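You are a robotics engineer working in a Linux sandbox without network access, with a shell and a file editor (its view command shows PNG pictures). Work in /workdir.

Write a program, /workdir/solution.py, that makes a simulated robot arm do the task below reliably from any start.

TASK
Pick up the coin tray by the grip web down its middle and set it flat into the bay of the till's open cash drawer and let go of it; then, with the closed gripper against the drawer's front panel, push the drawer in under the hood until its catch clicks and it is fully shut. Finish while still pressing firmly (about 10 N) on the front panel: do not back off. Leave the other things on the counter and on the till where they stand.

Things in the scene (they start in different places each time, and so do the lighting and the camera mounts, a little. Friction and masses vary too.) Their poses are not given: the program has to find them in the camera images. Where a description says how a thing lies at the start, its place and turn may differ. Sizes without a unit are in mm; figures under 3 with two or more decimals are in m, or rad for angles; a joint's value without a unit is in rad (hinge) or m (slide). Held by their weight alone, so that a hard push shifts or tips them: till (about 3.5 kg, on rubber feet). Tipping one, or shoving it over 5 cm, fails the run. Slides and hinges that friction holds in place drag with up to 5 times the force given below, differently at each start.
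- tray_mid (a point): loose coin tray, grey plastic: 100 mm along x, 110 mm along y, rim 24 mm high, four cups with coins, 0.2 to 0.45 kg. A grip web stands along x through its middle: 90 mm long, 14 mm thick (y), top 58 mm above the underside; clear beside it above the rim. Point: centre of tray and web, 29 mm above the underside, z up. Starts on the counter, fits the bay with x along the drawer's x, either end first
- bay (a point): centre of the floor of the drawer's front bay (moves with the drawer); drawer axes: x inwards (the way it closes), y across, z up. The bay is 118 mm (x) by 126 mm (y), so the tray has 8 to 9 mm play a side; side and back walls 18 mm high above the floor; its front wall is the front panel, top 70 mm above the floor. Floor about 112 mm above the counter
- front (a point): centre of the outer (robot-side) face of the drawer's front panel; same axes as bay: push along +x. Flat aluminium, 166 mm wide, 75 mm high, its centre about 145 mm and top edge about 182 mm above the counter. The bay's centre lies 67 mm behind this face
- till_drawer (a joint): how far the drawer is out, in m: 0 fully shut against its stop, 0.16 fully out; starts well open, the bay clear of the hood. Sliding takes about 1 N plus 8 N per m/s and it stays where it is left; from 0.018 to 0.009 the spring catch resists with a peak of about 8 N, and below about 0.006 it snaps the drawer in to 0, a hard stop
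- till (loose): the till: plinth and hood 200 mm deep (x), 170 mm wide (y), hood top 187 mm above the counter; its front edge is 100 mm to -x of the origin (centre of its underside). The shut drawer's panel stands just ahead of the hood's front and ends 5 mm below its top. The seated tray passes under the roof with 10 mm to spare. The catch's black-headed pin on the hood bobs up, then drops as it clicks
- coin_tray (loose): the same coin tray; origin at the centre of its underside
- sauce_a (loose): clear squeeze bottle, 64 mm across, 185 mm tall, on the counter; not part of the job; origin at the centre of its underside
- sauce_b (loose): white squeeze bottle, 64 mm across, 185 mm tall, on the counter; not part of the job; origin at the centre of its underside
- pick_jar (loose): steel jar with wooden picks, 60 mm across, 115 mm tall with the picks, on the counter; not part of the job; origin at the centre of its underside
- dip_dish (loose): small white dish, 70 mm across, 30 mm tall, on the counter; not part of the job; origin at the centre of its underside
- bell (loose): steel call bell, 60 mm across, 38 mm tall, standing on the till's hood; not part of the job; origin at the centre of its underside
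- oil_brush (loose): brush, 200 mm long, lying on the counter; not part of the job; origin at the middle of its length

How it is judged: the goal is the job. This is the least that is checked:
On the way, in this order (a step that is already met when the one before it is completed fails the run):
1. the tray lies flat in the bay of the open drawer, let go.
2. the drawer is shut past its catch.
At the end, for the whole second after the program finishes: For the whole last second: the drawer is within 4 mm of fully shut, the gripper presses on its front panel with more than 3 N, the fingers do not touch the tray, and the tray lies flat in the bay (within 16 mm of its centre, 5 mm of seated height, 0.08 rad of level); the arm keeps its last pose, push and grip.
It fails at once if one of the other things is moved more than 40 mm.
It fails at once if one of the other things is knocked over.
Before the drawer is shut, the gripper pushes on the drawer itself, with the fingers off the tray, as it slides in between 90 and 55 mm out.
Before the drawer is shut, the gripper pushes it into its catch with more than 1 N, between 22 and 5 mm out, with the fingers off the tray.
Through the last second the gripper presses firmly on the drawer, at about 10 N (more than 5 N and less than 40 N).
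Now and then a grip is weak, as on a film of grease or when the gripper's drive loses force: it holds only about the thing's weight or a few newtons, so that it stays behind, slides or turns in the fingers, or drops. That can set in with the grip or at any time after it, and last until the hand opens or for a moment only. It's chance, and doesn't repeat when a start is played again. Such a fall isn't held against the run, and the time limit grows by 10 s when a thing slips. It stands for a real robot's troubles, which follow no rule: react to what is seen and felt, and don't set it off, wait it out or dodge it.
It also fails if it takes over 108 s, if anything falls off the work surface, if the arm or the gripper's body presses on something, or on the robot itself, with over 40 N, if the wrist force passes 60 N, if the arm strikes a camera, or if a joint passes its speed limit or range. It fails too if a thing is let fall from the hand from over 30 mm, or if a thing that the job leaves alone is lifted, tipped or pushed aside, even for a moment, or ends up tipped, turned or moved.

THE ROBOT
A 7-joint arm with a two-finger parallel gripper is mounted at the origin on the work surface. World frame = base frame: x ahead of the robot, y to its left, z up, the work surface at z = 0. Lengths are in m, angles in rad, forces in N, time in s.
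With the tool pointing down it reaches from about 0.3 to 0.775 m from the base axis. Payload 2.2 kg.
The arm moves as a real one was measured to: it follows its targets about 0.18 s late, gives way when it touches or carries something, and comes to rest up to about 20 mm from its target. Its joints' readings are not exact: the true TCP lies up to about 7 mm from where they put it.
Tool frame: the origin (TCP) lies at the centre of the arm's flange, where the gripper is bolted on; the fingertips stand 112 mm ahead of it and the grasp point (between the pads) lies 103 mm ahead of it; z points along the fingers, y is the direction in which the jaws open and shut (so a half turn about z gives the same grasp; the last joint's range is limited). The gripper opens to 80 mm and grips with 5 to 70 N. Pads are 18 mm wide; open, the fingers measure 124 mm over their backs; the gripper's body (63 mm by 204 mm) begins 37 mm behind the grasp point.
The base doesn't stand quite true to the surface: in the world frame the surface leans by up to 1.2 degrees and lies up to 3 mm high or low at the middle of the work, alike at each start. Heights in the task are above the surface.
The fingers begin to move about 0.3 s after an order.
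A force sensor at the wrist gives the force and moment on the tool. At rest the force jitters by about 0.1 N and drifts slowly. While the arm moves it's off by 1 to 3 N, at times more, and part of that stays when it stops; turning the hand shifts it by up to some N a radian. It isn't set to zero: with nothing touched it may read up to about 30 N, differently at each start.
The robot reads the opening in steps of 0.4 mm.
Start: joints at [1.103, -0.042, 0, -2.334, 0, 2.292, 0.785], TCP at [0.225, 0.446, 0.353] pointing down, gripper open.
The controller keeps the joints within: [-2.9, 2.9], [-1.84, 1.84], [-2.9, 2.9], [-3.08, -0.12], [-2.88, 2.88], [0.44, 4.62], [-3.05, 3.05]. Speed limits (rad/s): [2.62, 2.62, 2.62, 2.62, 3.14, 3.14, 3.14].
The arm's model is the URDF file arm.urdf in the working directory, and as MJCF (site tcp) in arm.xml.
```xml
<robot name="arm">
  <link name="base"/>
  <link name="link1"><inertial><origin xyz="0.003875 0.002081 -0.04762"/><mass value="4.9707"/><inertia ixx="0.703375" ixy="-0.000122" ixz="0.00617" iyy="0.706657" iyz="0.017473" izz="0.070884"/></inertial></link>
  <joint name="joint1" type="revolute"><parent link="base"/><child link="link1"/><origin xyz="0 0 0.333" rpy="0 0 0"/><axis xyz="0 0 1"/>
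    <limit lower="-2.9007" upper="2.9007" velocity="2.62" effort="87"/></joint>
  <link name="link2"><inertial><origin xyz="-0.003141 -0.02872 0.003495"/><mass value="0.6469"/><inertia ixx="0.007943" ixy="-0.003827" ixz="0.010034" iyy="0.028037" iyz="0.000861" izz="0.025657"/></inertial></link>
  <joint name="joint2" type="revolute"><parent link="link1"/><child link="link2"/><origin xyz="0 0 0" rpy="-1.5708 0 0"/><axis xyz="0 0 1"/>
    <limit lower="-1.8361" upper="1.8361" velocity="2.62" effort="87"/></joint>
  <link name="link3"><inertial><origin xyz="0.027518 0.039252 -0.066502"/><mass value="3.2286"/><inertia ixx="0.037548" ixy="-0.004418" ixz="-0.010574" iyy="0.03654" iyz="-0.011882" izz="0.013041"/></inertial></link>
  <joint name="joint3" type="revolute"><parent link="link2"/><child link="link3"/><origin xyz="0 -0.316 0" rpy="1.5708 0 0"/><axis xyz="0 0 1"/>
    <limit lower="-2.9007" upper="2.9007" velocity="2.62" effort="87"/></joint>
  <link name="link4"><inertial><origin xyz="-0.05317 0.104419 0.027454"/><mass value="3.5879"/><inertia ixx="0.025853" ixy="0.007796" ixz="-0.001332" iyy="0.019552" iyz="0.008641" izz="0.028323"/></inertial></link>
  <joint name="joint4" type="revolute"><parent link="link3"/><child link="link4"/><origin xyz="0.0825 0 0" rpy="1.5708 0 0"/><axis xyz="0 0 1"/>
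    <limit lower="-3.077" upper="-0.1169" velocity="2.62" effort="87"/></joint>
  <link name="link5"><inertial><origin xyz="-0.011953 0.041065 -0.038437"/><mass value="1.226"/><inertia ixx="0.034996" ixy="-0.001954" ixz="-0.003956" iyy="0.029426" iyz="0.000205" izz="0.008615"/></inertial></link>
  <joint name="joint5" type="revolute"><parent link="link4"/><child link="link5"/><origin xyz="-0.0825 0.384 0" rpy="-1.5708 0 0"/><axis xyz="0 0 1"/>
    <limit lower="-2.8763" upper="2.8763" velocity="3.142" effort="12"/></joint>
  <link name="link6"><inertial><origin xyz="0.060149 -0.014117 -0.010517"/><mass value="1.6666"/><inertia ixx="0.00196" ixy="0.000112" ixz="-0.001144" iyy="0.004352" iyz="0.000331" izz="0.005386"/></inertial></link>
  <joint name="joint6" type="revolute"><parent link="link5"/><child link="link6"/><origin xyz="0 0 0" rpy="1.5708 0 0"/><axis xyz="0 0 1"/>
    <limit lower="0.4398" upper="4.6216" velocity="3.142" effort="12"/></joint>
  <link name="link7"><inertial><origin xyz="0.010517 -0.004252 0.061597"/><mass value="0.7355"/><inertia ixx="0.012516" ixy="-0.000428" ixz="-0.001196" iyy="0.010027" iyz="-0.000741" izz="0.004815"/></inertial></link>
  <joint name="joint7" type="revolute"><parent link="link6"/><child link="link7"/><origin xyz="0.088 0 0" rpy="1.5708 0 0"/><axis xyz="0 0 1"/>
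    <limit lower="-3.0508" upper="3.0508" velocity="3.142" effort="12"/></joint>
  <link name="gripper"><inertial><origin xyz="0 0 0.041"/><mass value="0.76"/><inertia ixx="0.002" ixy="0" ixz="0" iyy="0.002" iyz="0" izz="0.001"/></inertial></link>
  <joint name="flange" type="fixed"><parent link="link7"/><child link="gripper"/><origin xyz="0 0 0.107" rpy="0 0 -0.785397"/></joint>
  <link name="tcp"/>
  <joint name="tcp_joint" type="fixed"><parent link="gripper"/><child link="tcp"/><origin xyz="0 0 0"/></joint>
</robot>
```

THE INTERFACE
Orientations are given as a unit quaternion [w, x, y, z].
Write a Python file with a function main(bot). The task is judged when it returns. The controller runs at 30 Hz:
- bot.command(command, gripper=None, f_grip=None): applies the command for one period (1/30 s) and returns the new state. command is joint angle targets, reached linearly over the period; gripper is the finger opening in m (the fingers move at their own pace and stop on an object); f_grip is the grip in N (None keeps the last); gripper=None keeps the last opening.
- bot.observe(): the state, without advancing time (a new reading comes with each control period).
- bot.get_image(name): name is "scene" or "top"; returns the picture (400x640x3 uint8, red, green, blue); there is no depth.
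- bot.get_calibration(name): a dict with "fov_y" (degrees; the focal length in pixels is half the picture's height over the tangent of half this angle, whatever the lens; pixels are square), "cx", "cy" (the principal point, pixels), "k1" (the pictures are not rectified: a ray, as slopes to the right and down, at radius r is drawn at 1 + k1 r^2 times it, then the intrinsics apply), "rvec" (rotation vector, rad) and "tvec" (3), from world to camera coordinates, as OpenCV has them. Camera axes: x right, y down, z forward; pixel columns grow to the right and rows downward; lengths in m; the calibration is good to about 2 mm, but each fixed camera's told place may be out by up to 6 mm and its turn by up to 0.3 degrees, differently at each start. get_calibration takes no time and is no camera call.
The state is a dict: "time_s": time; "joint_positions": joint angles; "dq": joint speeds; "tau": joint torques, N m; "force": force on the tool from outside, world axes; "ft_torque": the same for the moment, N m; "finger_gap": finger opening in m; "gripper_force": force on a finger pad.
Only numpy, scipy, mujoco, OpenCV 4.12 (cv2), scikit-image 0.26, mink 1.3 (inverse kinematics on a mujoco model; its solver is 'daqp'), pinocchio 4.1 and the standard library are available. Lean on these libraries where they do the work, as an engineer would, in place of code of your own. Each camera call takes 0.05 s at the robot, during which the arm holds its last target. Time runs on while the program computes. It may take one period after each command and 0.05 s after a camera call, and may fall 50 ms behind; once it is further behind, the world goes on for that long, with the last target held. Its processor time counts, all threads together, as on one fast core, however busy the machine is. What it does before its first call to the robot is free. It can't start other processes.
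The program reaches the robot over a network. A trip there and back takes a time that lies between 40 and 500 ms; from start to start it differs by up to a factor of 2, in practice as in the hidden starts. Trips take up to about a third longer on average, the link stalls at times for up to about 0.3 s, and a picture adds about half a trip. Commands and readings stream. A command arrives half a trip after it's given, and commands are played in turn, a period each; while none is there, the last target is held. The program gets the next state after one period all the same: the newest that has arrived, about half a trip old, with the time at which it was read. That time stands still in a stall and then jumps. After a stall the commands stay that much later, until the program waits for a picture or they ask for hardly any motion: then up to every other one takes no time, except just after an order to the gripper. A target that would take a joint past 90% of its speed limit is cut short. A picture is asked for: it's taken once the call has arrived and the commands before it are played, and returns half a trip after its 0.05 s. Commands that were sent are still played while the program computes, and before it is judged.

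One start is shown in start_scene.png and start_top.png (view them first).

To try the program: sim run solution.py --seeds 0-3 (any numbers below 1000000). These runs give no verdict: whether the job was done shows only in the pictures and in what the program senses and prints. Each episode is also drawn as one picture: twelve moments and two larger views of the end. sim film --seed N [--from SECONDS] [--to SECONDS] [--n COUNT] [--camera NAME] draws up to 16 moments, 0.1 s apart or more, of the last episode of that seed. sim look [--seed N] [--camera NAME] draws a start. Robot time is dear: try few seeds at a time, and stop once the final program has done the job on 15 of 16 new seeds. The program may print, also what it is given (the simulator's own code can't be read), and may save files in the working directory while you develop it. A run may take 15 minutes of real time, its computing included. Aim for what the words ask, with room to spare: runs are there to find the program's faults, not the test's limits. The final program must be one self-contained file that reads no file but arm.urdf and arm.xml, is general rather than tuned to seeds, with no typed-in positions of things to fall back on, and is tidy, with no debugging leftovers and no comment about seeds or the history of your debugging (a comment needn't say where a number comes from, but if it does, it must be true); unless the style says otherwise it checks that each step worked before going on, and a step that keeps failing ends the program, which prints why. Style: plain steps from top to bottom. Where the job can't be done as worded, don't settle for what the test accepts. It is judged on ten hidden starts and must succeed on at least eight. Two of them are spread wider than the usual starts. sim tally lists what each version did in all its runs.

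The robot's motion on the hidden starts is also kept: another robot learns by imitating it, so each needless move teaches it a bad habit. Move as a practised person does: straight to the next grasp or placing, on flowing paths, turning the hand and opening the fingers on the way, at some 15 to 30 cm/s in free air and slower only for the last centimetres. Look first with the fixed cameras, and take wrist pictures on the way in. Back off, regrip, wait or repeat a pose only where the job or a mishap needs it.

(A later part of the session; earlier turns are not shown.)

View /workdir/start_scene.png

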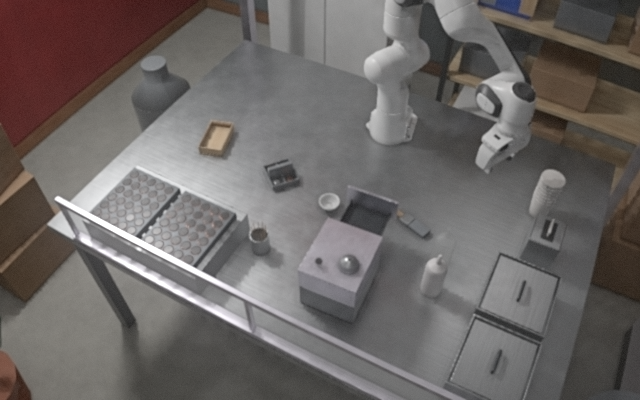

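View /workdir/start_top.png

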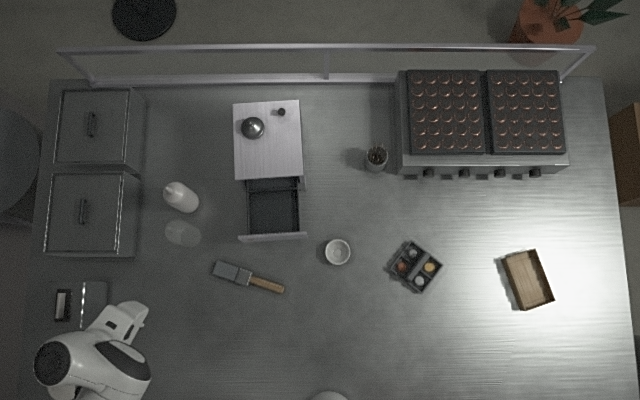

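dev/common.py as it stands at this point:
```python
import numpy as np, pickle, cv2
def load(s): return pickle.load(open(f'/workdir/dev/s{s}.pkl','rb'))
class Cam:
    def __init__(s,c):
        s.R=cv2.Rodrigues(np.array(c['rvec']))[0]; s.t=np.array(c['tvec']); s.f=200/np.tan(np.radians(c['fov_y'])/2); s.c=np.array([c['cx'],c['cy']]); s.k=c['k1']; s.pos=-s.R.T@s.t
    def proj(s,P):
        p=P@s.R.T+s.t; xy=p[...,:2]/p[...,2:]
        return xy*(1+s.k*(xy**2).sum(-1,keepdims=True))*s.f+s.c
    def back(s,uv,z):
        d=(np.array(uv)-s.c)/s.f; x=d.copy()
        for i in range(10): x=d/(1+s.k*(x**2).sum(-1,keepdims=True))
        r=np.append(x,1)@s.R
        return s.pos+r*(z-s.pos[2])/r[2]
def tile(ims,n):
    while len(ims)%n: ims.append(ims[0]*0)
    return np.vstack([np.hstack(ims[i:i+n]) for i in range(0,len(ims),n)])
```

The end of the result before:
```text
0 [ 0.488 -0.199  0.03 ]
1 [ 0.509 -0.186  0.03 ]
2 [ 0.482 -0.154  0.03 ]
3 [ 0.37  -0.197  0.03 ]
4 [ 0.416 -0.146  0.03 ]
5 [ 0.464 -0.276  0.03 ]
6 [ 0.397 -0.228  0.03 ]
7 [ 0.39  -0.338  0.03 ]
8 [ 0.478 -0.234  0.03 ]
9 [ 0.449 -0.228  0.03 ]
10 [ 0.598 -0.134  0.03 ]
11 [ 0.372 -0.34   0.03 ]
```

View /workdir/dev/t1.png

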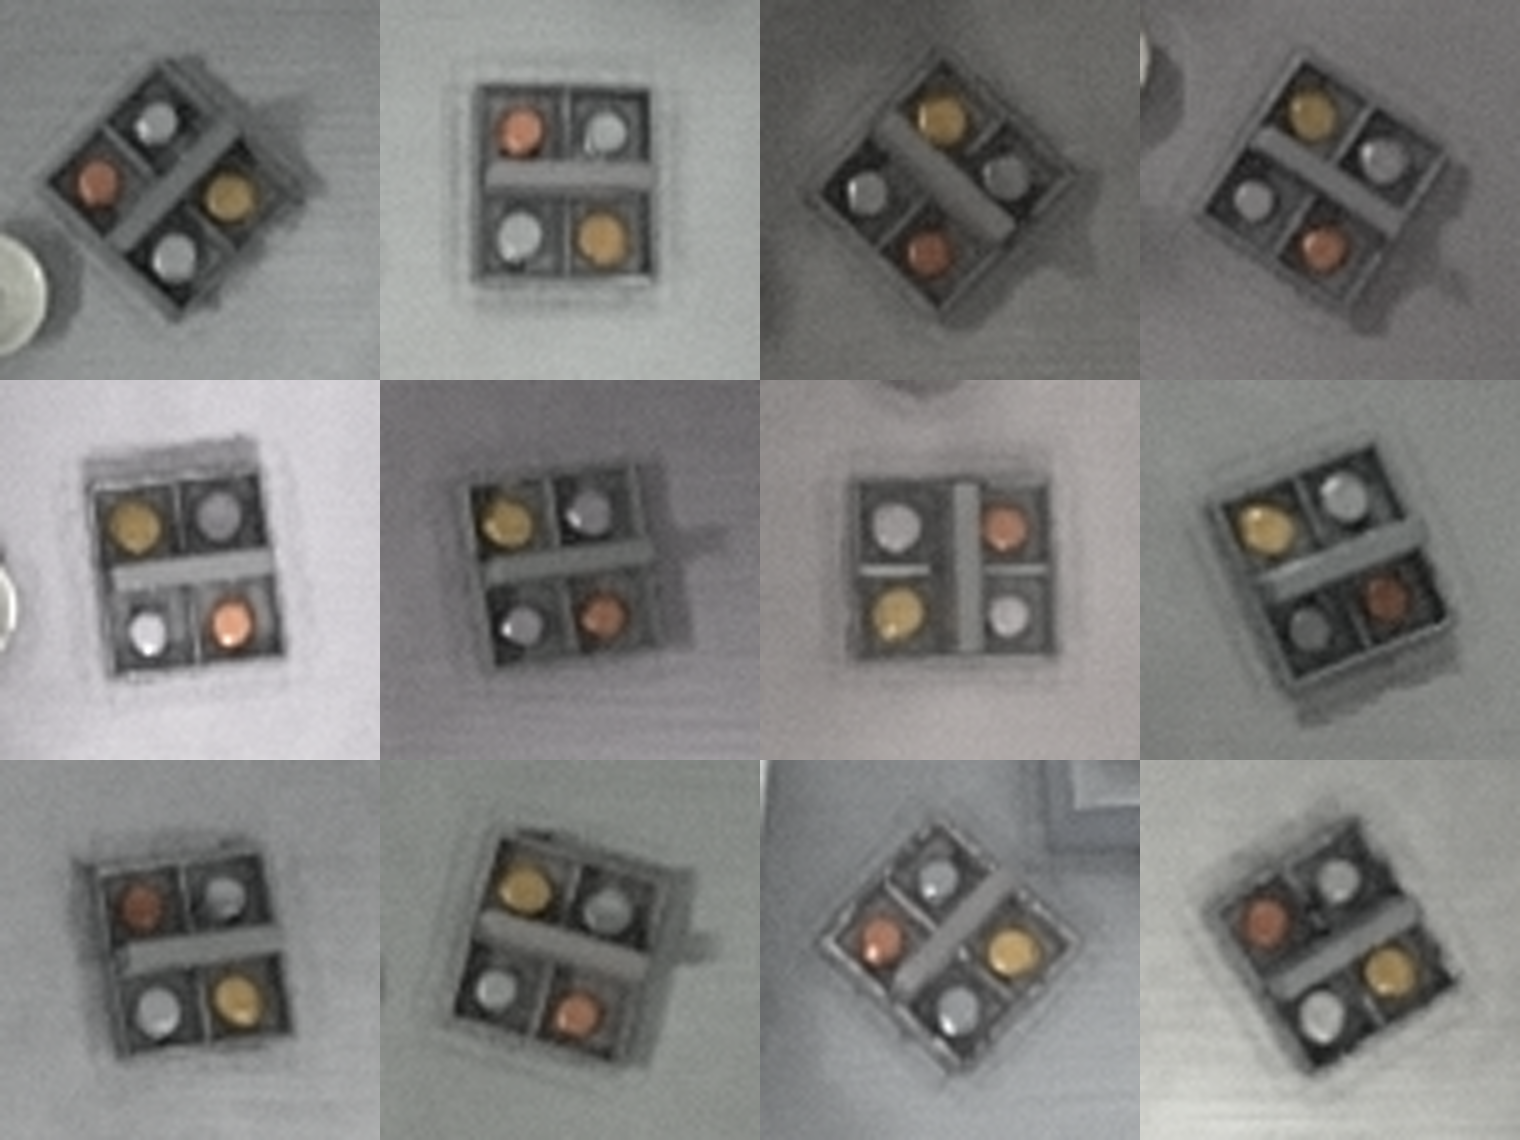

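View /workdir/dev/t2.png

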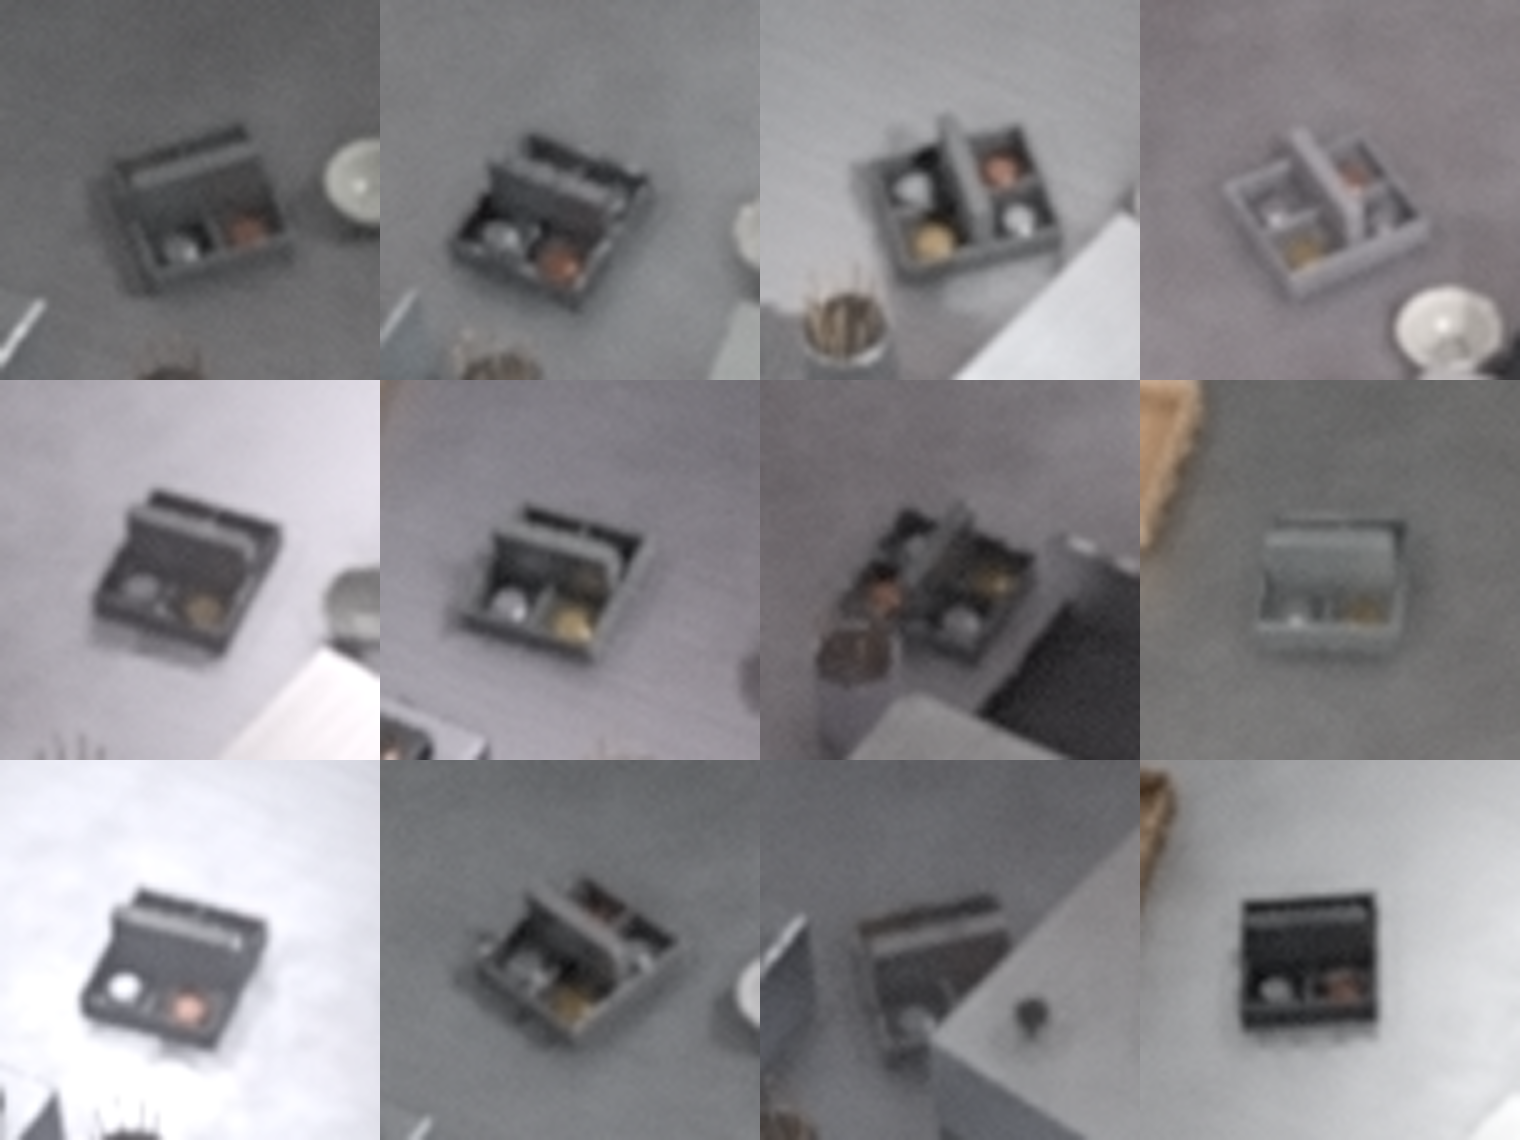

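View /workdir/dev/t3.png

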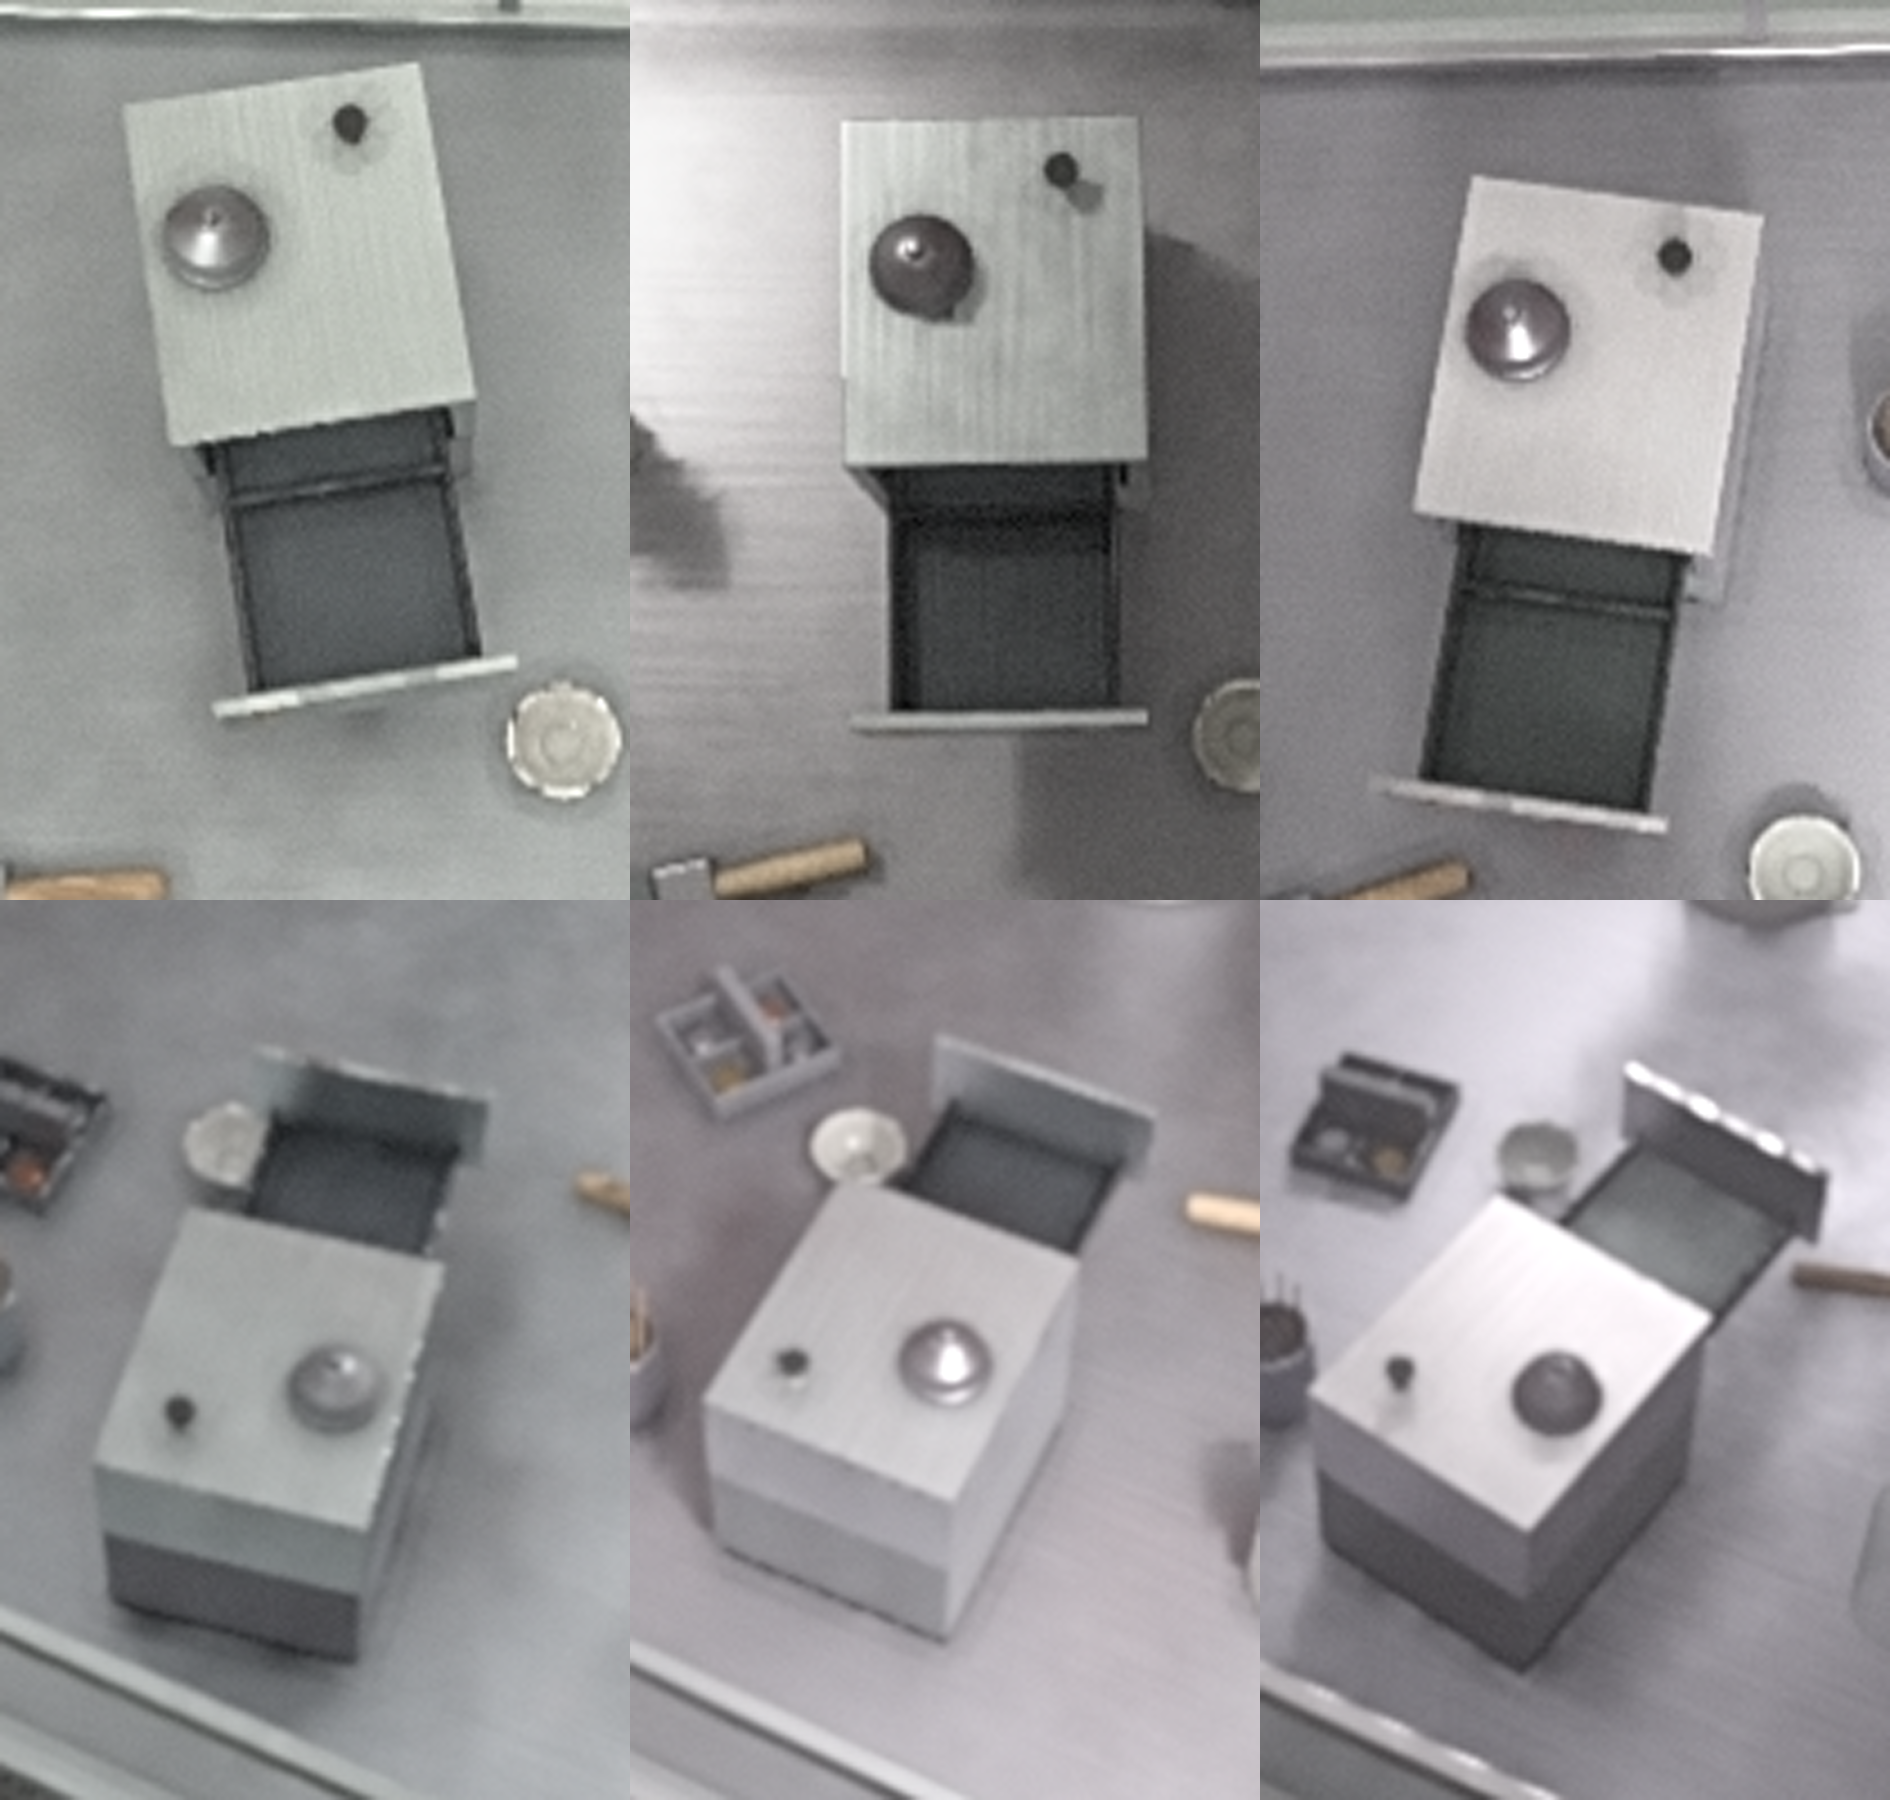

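```bash
cd /workdir/dev; cat > per.py <<'E'
import cv2
import numpy as np
from scipy.optimize import least_squares
from scipy.spatial.transform import Rotation
cv2.setNumThreads(1)

HOOD_TOP, PANEL_TOP, WALL_TOP, BAY_FLOOR = 0.187, 0.182, 0.130, 0.112
SHUT_FRONT = -0.109
COUNTER_R = np.eye(3); COUNTER_P = np.zeros(3)

def rot_z(a): return Rotation.from_euler("z", a).as_matrix()

class Camera:
    def __init__(self, cal):
        R = cv2.Rodrigues(np.asarray(cal["rvec"], float))[0]
        self.R = R @ COUNTER_R
        self.t = np.asarray(cal["tvec"], float) + R @ COUNTER_P
        self.f = 200 / np.tan(np.radians(cal["fov_y"]) / 2)
        self.c = np.array([cal["cx"], cal["cy"]])
        self.k1 = cal["k1"]
    @property
    def pos(self): return -self.R.T @ self.t
    def project(self, points):
        p = points @ self.R.T + self.t
        s = p[..., :2] / p[..., 2:]
        return s * (1 + self.k1 * (s * s).sum(-1, keepdims=True)) * self.f + self.c
    def rays(self, pixels):
        s = drawn = (pixels - self.c) / self.f
        for _ in range(4):
            s = drawn / (1 + self.k1 * (s * s).sum(-1, keepdims=True))
        return np.concatenate([s, np.ones_like(s[..., :1])], -1) @ self.R

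def sample(image, pixels):
    p = pixels.astype(np.float32)
    return cv2.remap(image, p[..., 0], p[..., 1], cv2.INTER_LINEAR, borderMode=cv2.BORDER_REPLICATE)

def brightness(image):
    return np.log(image.astype(np.float32).mean(2) + 20)

CELL=0.004
GRID = np.stack(np.meshgrid(np.arange(0.16, 0.94, CELL), np.arange(-0.62, 0.62, CELL), indexing="ij"), -1)
def plan_view(cam, image, z):
    return sample(image, cam.project(np.dstack([GRID, np.full(GRID.shape[:2], z)])))

def local_grid(radius, yaw):
    a = np.arange(-round(radius / CELL), round(radius / CELL) + 1) * CELL
    x, y = np.meshgrid(a, a, indexing="ij")
    return x*np.cos(yaw)+y*np.sin(yaw), y*np.cos(yaw)-x*np.sin(yaw)

def edge_field(view):
    view = cv2.GaussianBlur(view,(0,0),0.8)
    gx, gy = np.gradient(view)
    return np.dstack([gx*gx-gy*gy, 2*gx*gy]) / (gx*gx+gy*gy+0.03**2)[...,None]

def line_template(lines, yaw):
    x, y = local_grid(0.23, yaw)
    t = np.zeros(x.shape)
    for (x0,x1,y0,y1) in lines:
        d2 = (x-np.clip(x,x0,x1))**2+(y-np.clip(y,y0,y1))**2
        t += np.exp(-d2/(2*0.003**2)) * (1 if x0==x1 else -1)
    return np.dstack([t*np.cos(2*yaw), t*np.sin(2*yaw)]).astype(np.float32)
TILL_YAWS = np.radians(np.arange(-44,45,4))
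HOOD_T = [line_template([(-.1,-.1,-.085,.085),(.1,.1,-.085,.085),(-.1,.1,.085,.085),(-.1,.1,-.085,-.085)],a) for a in TILL_YAWS]
SIDE_T = [line_template([(-.21,-.11,.067,.067),(-.21,-.11,-.067,-.067)],a) for a in TILL_YAWS]

def correlate(field, t):
    return sum(cv2.filter2D(np.ascontiguousarray(field[...,k]),-1,np.ascontiguousarray(t[...,k]),borderType=cv2.BORDER_CONSTANT) for k in range(t.shape[2]))

def rough_till(cam, image):
    b = brightness(image)
    v1,v2=plan_view(cam,b,HOOD_TOP),plan_view(cam,b,WALL_TOP)
    f1,f2=edge_field(v1),edge_field(v2)
    S=np.array([correlate(f1,h)+correlate(f2,s) for h,s in zip(HOOD_T,SIDE_T)])
    out=[]
    for _ in range(3):
        k,i,j=np.unravel_index(S.argmax(),S.shape)
        out.append((*GRID[i,j],TILL_YAWS[k],S[k,i,j]))
        S[:,max(i-6,0):i+7,max(j-6,0):j+7]=-1e9
    return np.array(out)
E
cat > t.py <<'E'
from common import load,tile
from per import *
import time
np.set_printoptions(precision=3,suppress=True,linewidth=160)
for s in range(12):
    d=load(s); t=time.time(); r=rough_till(Camera(d['cal_top']),d['top'][0]); print(s,r.ravel(),round(time.time()-t,3))
E
python t.py
```

```text
0 [  0.64    0.148  -0.209 352.627   0.604   0.156  -0.209 221.456   0.668   0.144  -0.209 177.83 ] 0.294
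1 [  0.72    0.124   0.209 325.388   0.748   0.132   0.209 191.389   0.672   0.116   0.209 175.863] 0.284
2 [  0.68    0.084  -0.14  280.875   0.752   0.596   0.    208.968   0.732   0.496  -0.07  179.081] 0.274
3 [  0.68    0.092   0.07  282.864   0.74    0.54    0.    211.955   0.74    0.588   0.    204.563] 0.281
4 [  0.68    0.1    -0.14  357.943   0.652   0.104  -0.14  197.972   0.708   0.096  -0.14  179.31 ] 0.28
5 [  0.632   0.252  -0.07  328.913   0.604   0.256  -0.07  180.651   0.516   0.592   0.07  171.665] 0.29
6 [  0.716  -0.036  -0.07  333.354   0.744  -0.04   -0.07  220.046   0.676  -0.036  -0.07  187.882] 0.285
7 [  0.696   0.084  -0.07  215.145   0.76   -0.1     0.07  205.265   0.74    0.54    0.    188.543] 0.287
8 [  0.708   0.124   0.14  364.722   0.68    0.12    0.14  206.559   0.652   0.116   0.14  199.111] 0.291
9 [  0.656   0.176   0.07  263.909   0.748   0.532  -0.07  182.643   0.744   0.56    0.07  176.421] 0.295
10 [  0.672   0.052  -0.14  361.085   0.644   0.056  -0.14  219.805   0.74    0.532  -0.07  182.655] 0.284
11 [  0.664  -0.012  -0.209 335.768   0.624  -0.004  -0.209 194.152   0.692  -0.016  -0.209 170.855] 0.283
```

```bash
cd /workdir/dev; cat >> per.py <<'E'

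def place(pose, points):
    return np.asarray(points) @ rot_z(pose[2]).T + [pose[0], pose[1], 0]

def hood_pieces():
    c = np.array([(-.1,-.085),(.1,-.085),(.1,.085),(-.1,.085),(-.1,-.085)])
    t = np.linspace(0.04,0.96,48).reshape(6,8,1)
    xy = np.concatenate([a+(b-a)*t for a,b in zip(c,c[1:])])
    return np.dstack([xy, np.full(xy.shape[:2],HOOD_TOP)])
HOOD = hood_pieces()

def fit_hood(cam, image, pose, reaches):
    b = image.astype(np.float32).mean(2)
    pose=np.array(pose[:3])
    for reach in reaches:
        px = cam.project(place(pose, HOOD))
        along = px[:,-1]-px[:,0]
        normal = along[:,::-1]*[1,-1]/np.linalg.norm(along,axis=1,keepdims=True)
        steps = np.arange(-reach-0.75,reach+0.76,0.25)
        probe = px[:,:,None]+normal[:,None,None]*steps[:,None]
        prof = sample(b,probe.reshape(-1,len(steps),2)).reshape(probe.shape[:3]).mean(1)
        slope = np.abs(prof[:,6:]-prof[:,:-6])
        k = slope.argmax(1)
        seen = px.mean(1)+normal*steps[3:-3][k][:,None]
        w = np.clip(slope.max(1)/12,0,1)
        miss = lambda p: ((cam.project(place(p,HOOD)).mean(1)-seen)*normal).sum(1)
        pose = least_squares(lambda p: w*miss(p),pose,loss='cauchy',f_scale=reach/4,x_scale=[1,1,10],max_nfev=8).x
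    return pose, np.mean(w*(np.abs(miss(pose))<0.6)), miss(pose)

def panel_profile(cam,image,pose):
    x=np.arange(-0.30,-0.09,0.0005); y=np.linspace(-.05,.05,30)
    P=np.stack(np.broadcast_arrays(x[:,None],y[None],PANEL_TOP),-1)
    return x,np.median(sample(brightness(image),cam.project(place(pose,P))),1)
E
cat > t.py <<'E'
from common import load,tile
from per import *
import time,pickle
np.set_printoptions(precision=4,suppress=True,linewidth=160)
ims=[];R={}
for s in range(12):
    d=load(s); ct=Camera(d['cal_top']); cs=Camera(d['cal_scene']); r=rough_till(ct,d['top'][0])
    t=time.time()
    p,q,m=fit_hood(ct,d['top'][0],r[0],(4,2,1.5))
    p2,q2,m2=fit_hood(cs,d['scene'][0],p,(7,4,2,1.5))
    x,pr=panel_profile(ct,d['top'][0],p); sl=pr[:-8]-pr[8:]; xs=x[4:-4]; sl[xs>-.17]=0; k=sl.argmax()
    print(s,p,round(q,2),(p2-p)*[1000,1000,57.3],round(q2,2),round(xs[k],4),sl[k].round(2),round(time.time()-t,3), m.reshape(4,6).mean(1).round(2), m2.reshape(4,6).mean(1).round(2))
    R[s]=(p,p2,xs[k])
    for c,im,pp in((ct,d['top'][0],p),(cs,d['scene'][0],p2)):
        c0=np.round(c.project(place(pp,[-.08,0,.16]))).astype(int)
        v=cv2.resize(cv2.getRectSubPix(im,(130,180),tuple(c0+.5))[...,::-1],None,fx=2.5,fy=2.5,interpolation=cv2.INTER_CUBIC)
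        pts=np.vstack([HOOD[:,0],[(xs[k],y,PANEL_TOP) for y in np.linspace(-.083,.083,6)]])
        for u in c.project(place(pp,pts)): cv2.circle(v,tuple(np.round((u-c0+[64,89]+.5)*2.5-.5).astype(int)),1,(0,0,255),-1)
        ims.append(v)
cv2.imwrite('t1.png',tile(ims,6)); pickle.dump(R,open('tills.pk','wb'))
E
python t.py
```

View /workdir/dev/t1.png

```text
0 [ 0.6407  0.1504 -0.1966] 1.0 [-1.3719  2.9897  0.3014] 0.58 -0.25 1.02 0.04 [-0.12  0.02 -0.13  0.02] [0.59 0.18 0.23 0.76]
1 [0.7198 0.1248 0.183 ] 0.83 [15.6275 -1.9554 -0.1042] 1.0 -0.2395 0.64 0.033 [-0.3  -0.44 -0.62 -0.27] [-0.06  0.18 -0.06  0.2 ]
2 [ 0.6813  0.0818 -0.1643] 1.0 [-5.3194  5.2918  0.2391] 1.0 -0.2465 0.76 0.03 [-0.08 -0.27 -0.09 -0.23] [0.15 0.2  0.19 0.42]
3 [0.6817 0.0902 0.0417] 0.88 [ 4.8488  2.8977 -0.2891] 0.99 -0.237 0.73 0.031 [-0.06 -0.25 -0.19 -0.42] [-0.16  0.19 -0.21  0.22]
4 [ 0.679   0.0978 -0.1817] 0.79 [-1.7051 -0.3551  0.8843] 0.75 -0.2445 0.8 0.032 [-0.46 -0.46 -0.45 -0.37] [0.18 0.17 0.11 1.04]
5 [ 0.6324  0.2536 -0.088 ] 1.0 [ 2.3111 -2.3363  0.6045] 0.92 -0.235 1.24 0.035 [-0.39 -0.29 -0.4  -0.33] [0.35 0.4  0.45 0.4 ]
6 [ 0.7169 -0.0366 -0.0447] 1.0 [ 6.7546 -1.5471  0.1992] 1.0 -0.2525 0.56 0.03 [-0.29 -0.02 -0.29 -0.03] [ 0.    0.26 -0.    0.28]
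7 [ 0.6943  0.0803 -0.1037] 0.68 [-0.3055  4.7981 -0.2687] 0.72 -0.24 0.84 0.034 [-0.16  0.02 -0.59 -0.03] [-0.03  0.19 -0.01  0.92]
8 [0.7076 0.1209 0.1136] 1.0 [12.1086  1.169   0.35  ] 0.9 -0.2505 0.89 0.029 [-0.25 -0.27 -0.25 -0.23] [-0.43  0.22 -0.2   0.2 ]
9 [0.6567 0.1805 0.1126] 0.88 [-3.9993  2.2399 -0.0029] 0.75 -0.2475 1.01 0.032 [-0.14 -0.33 -0.19 -0.2 ] [0.04 0.15 0.09 0.35]
10 [ 0.6696  0.053  -0.1383] 1.0 [ 9.0246  7.0253 -0.2581] 1.0 -0.2435 0.69 0.029 [-0.27 -0.22 -0.27 -0.24] [0.18 0.18 0.28 0.2 ]
11 [ 0.6632 -0.0086 -0.1882] 0.58 [ 7.2711 -6.4737  0.2421] 0.83 -0.237 0.84 0.031 [-0.23 -0.64 -0.77 -0.22] [ 0.13  0.21 -0.    0.75]
```

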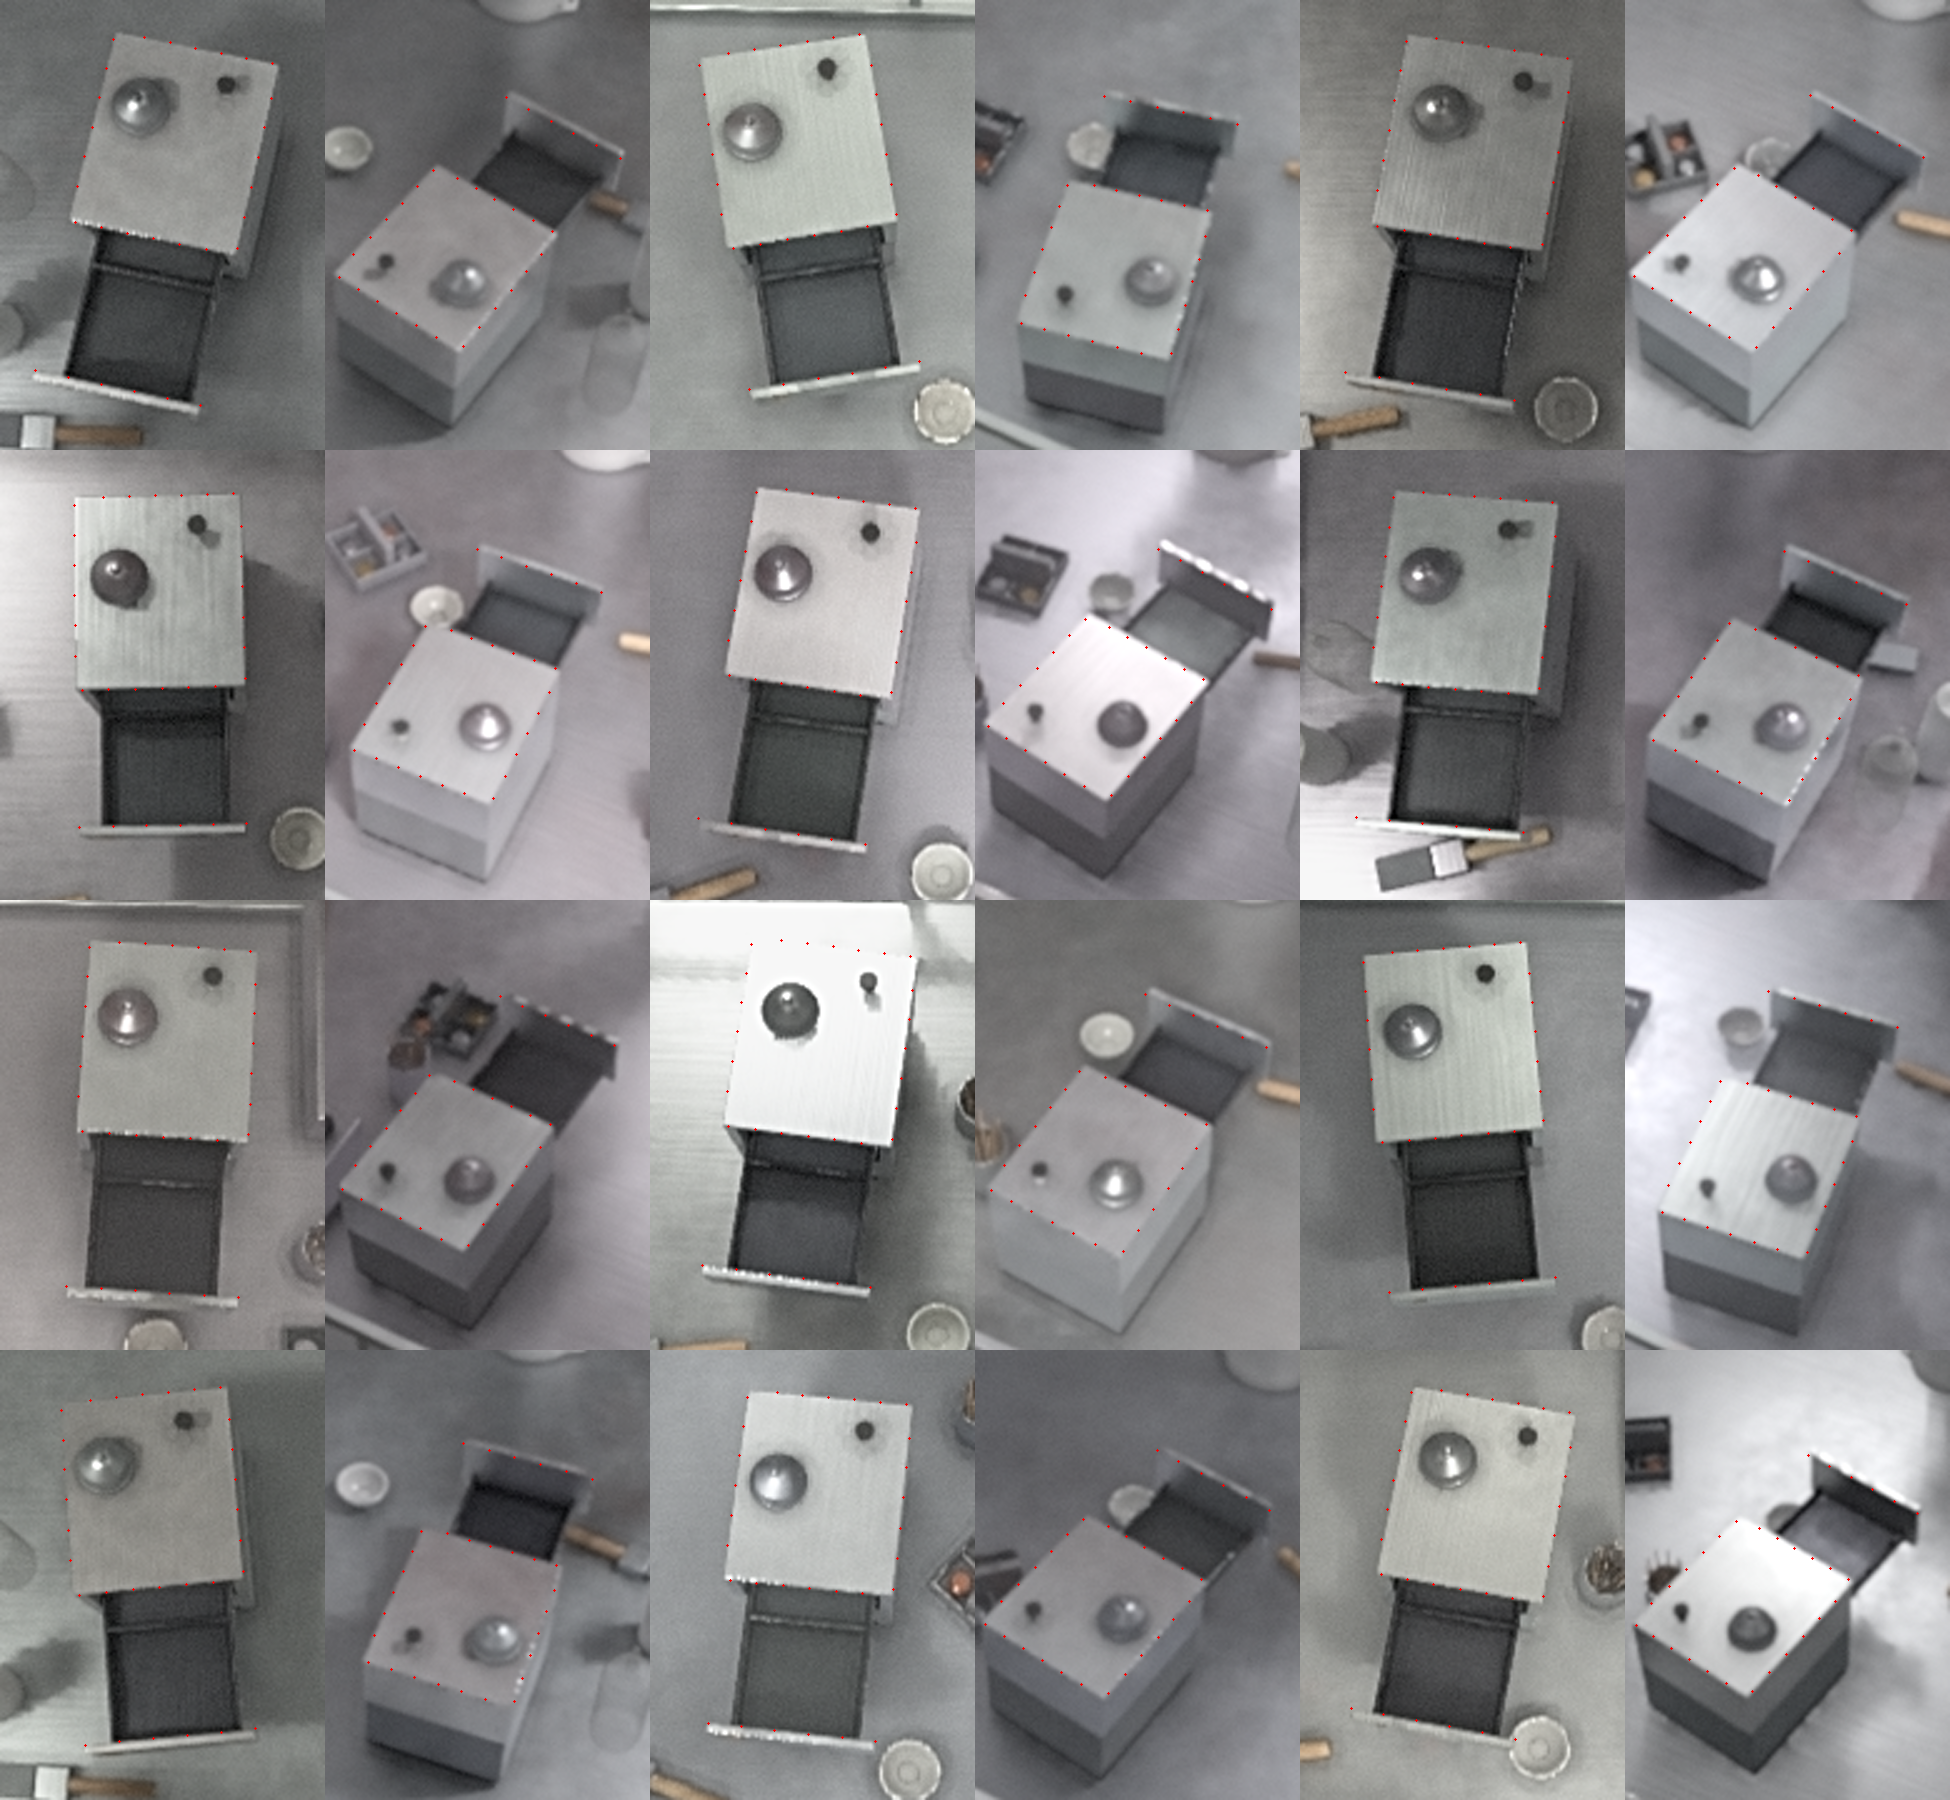

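```bash
cd /workdir/dev; cat >> per.py <<'E'

def tray_template(yaw):
    x, y = local_grid(0.075, yaw)
    soft = lambda d: np.clip(0.5 - d / CELL, 0, 1)
    inside = soft(np.maximum(abs(x) - .053, abs(y) - .058))
    cups = soft(np.maximum(abs(abs(x) - .0245) - .022, abs(abs(y) - .030) - .022))
    coins = soft(np.hypot(abs(x) - .024, abs(y) - .030) - .012)
    t = coins * 1.2 - cups
    t = inside * (t - (t * inside).sum() / inside.sum())
    c = coins * np.sign(x*y)*COIN_SIGN
    return (t / np.linalg.norm(t)).astype(np.float32), (c/np.abs(c).sum()*2).astype(np.float32)
COIN_SIGN=1
TRAY_YAWS = np.radians(np.arange(0,180,7.5))
TRAY_T=[tray_template(a) for a in TRAY_YAWS]
def rough_tray(cam,image,z=0.0):
    v=plan_view(cam,image,z+0.018).astype(np.float32)
    b=np.log(v.mean(2)+20); warm=(v[...,0]-v[...,2])/(v.mean(2)+20)
    box=lambda a: cv2.blur(a,(27,27))
    spread=np.sqrt(np.maximum(box(b*b)-box(b)**2,0)+0.08**2)*27
    S=np.array([cv2.filter2D(b,-1,t)/spread for t,c in TRAY_T])
    C=np.array([cv2.filter2D(warm,-1,c) for t,c in TRAY_T])
    T=S+np.clip(C,-.3,.3)
    out=[]
    for _ in range(2):
        k,i,j=np.unravel_index(T.argmax(),S.shape)
        out.append((*GRID[i,j],TRAY_YAWS[k],S[k,i,j],C[k,i,j]))
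        T[:,max(i-6,0):i+7,max(j-6,0):j+7]=-1e9
    return np.array(out)
E
cat > t.py <<'E'
from common import load,tile
from per import *
import time
np.set_printoptions(precision=3,suppress=True,linewidth=160)
for s in range(12):
    d=load(s); t=time.time(); r=rough_tray(Camera(d['cal_top']),d['top'][0]); print(s,r.ravel(),round(time.time()-t,3))
E
python t.py; sed -i 's/^COIN_SIGN=1/COIN_SIGN=-1/' per.py; python t.py
```

```text
0 [ 0.532 -0.148  2.356  0.406  0.182  0.524 -0.224  2.356  0.396  0.177] 0.157
1 [ 0.508 -0.188  0.     0.246  0.276  0.576 -0.188  1.571  0.338  0.183] 0.146
2 [ 0.52  -0.116  0.785  0.369  0.177  0.44  -0.108  0.785  0.358  0.17 ] 0.138
3 [ 0.348 -0.236  0.916  0.384  0.166  0.424 -0.232  0.916  0.392  0.158] 0.138
4 [ 0.352 -0.152  1.702  0.302  0.186  0.472 -0.14   1.702  0.297  0.185] 0.142
5 [ 0.524 -0.264  1.702  0.394  0.181  0.46  -0.224  1.702  0.347  0.179] 0.145
6 [ 0.396 -0.224  1.571  0.256  0.212  0.396 -0.172  0.     0.31   0.154] 0.141
7 [ 0.452 -0.32   1.963  0.367  0.177  0.376 -0.296  1.963  0.342  0.184] 0.142
8 [ 0.416 -0.248  1.702  0.301  0.185  0.484 -0.288  1.702  0.282  0.183] 0.143
9 [ 0.392 -0.208  1.309  0.319  0.174  0.508 -0.24   1.309  0.311  0.174] 0.139
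10 [ 0.644 -0.092  2.356  0.421  0.177  0.636 -0.172  2.356  0.36   0.187] 0.141
11 [ 0.32  -0.376  2.094  0.333  0.17   0.368 -0.348  0.524  0.224  0.246] 0.142
0 [ 0.488 -0.188  2.356  0.737  0.358  0.452 -0.148  0.785  0.233  0.162] 0.158
1 [ 0.516 -0.188  1.571  0.699  0.364  0.4   -0.616  2.487  0.094  0.291] 0.142
2 [ 0.484 -0.152  0.785  0.653  0.343  0.428 -0.62   2.356  0.133  0.293] 0.146
3 [ 0.376 -0.196  1.047  0.642  0.331  0.408 -0.152  2.487  0.2    0.166] 0.143
4 [ 0.412 -0.148  1.702  0.7    0.358  0.312 -0.62   2.487  0.137  0.278] 0.14
5 [ 0.464 -0.272  1.702  0.695  0.356  0.46  -0.22   0.131  0.234  0.176] 0.144
6 [ 0.396 -0.236  0.     0.6    0.283  0.86  -0.508  0.785  0.29   0.084] 0.145
7 [ 0.396 -0.344  1.963  0.65   0.323  0.444 -0.32   0.393  0.238  0.178] 0.142
8 [ 0.476 -0.24   1.702  0.707  0.356  0.368  0.204  2.487  0.148  0.258] 0.137
9 [ 0.448 -0.224  1.309  0.701  0.352  0.46  -0.168  2.88   0.257  0.158] 0.142
10 [ 0.604 -0.136  2.356  0.683  0.358  0.316 -0.62   2.618  0.112  0.314] 0.137
11 [ 0.372 -0.344  2.094  0.64   0.36   0.32  -0.62   2.094  0.14   0.299] 0.14
```

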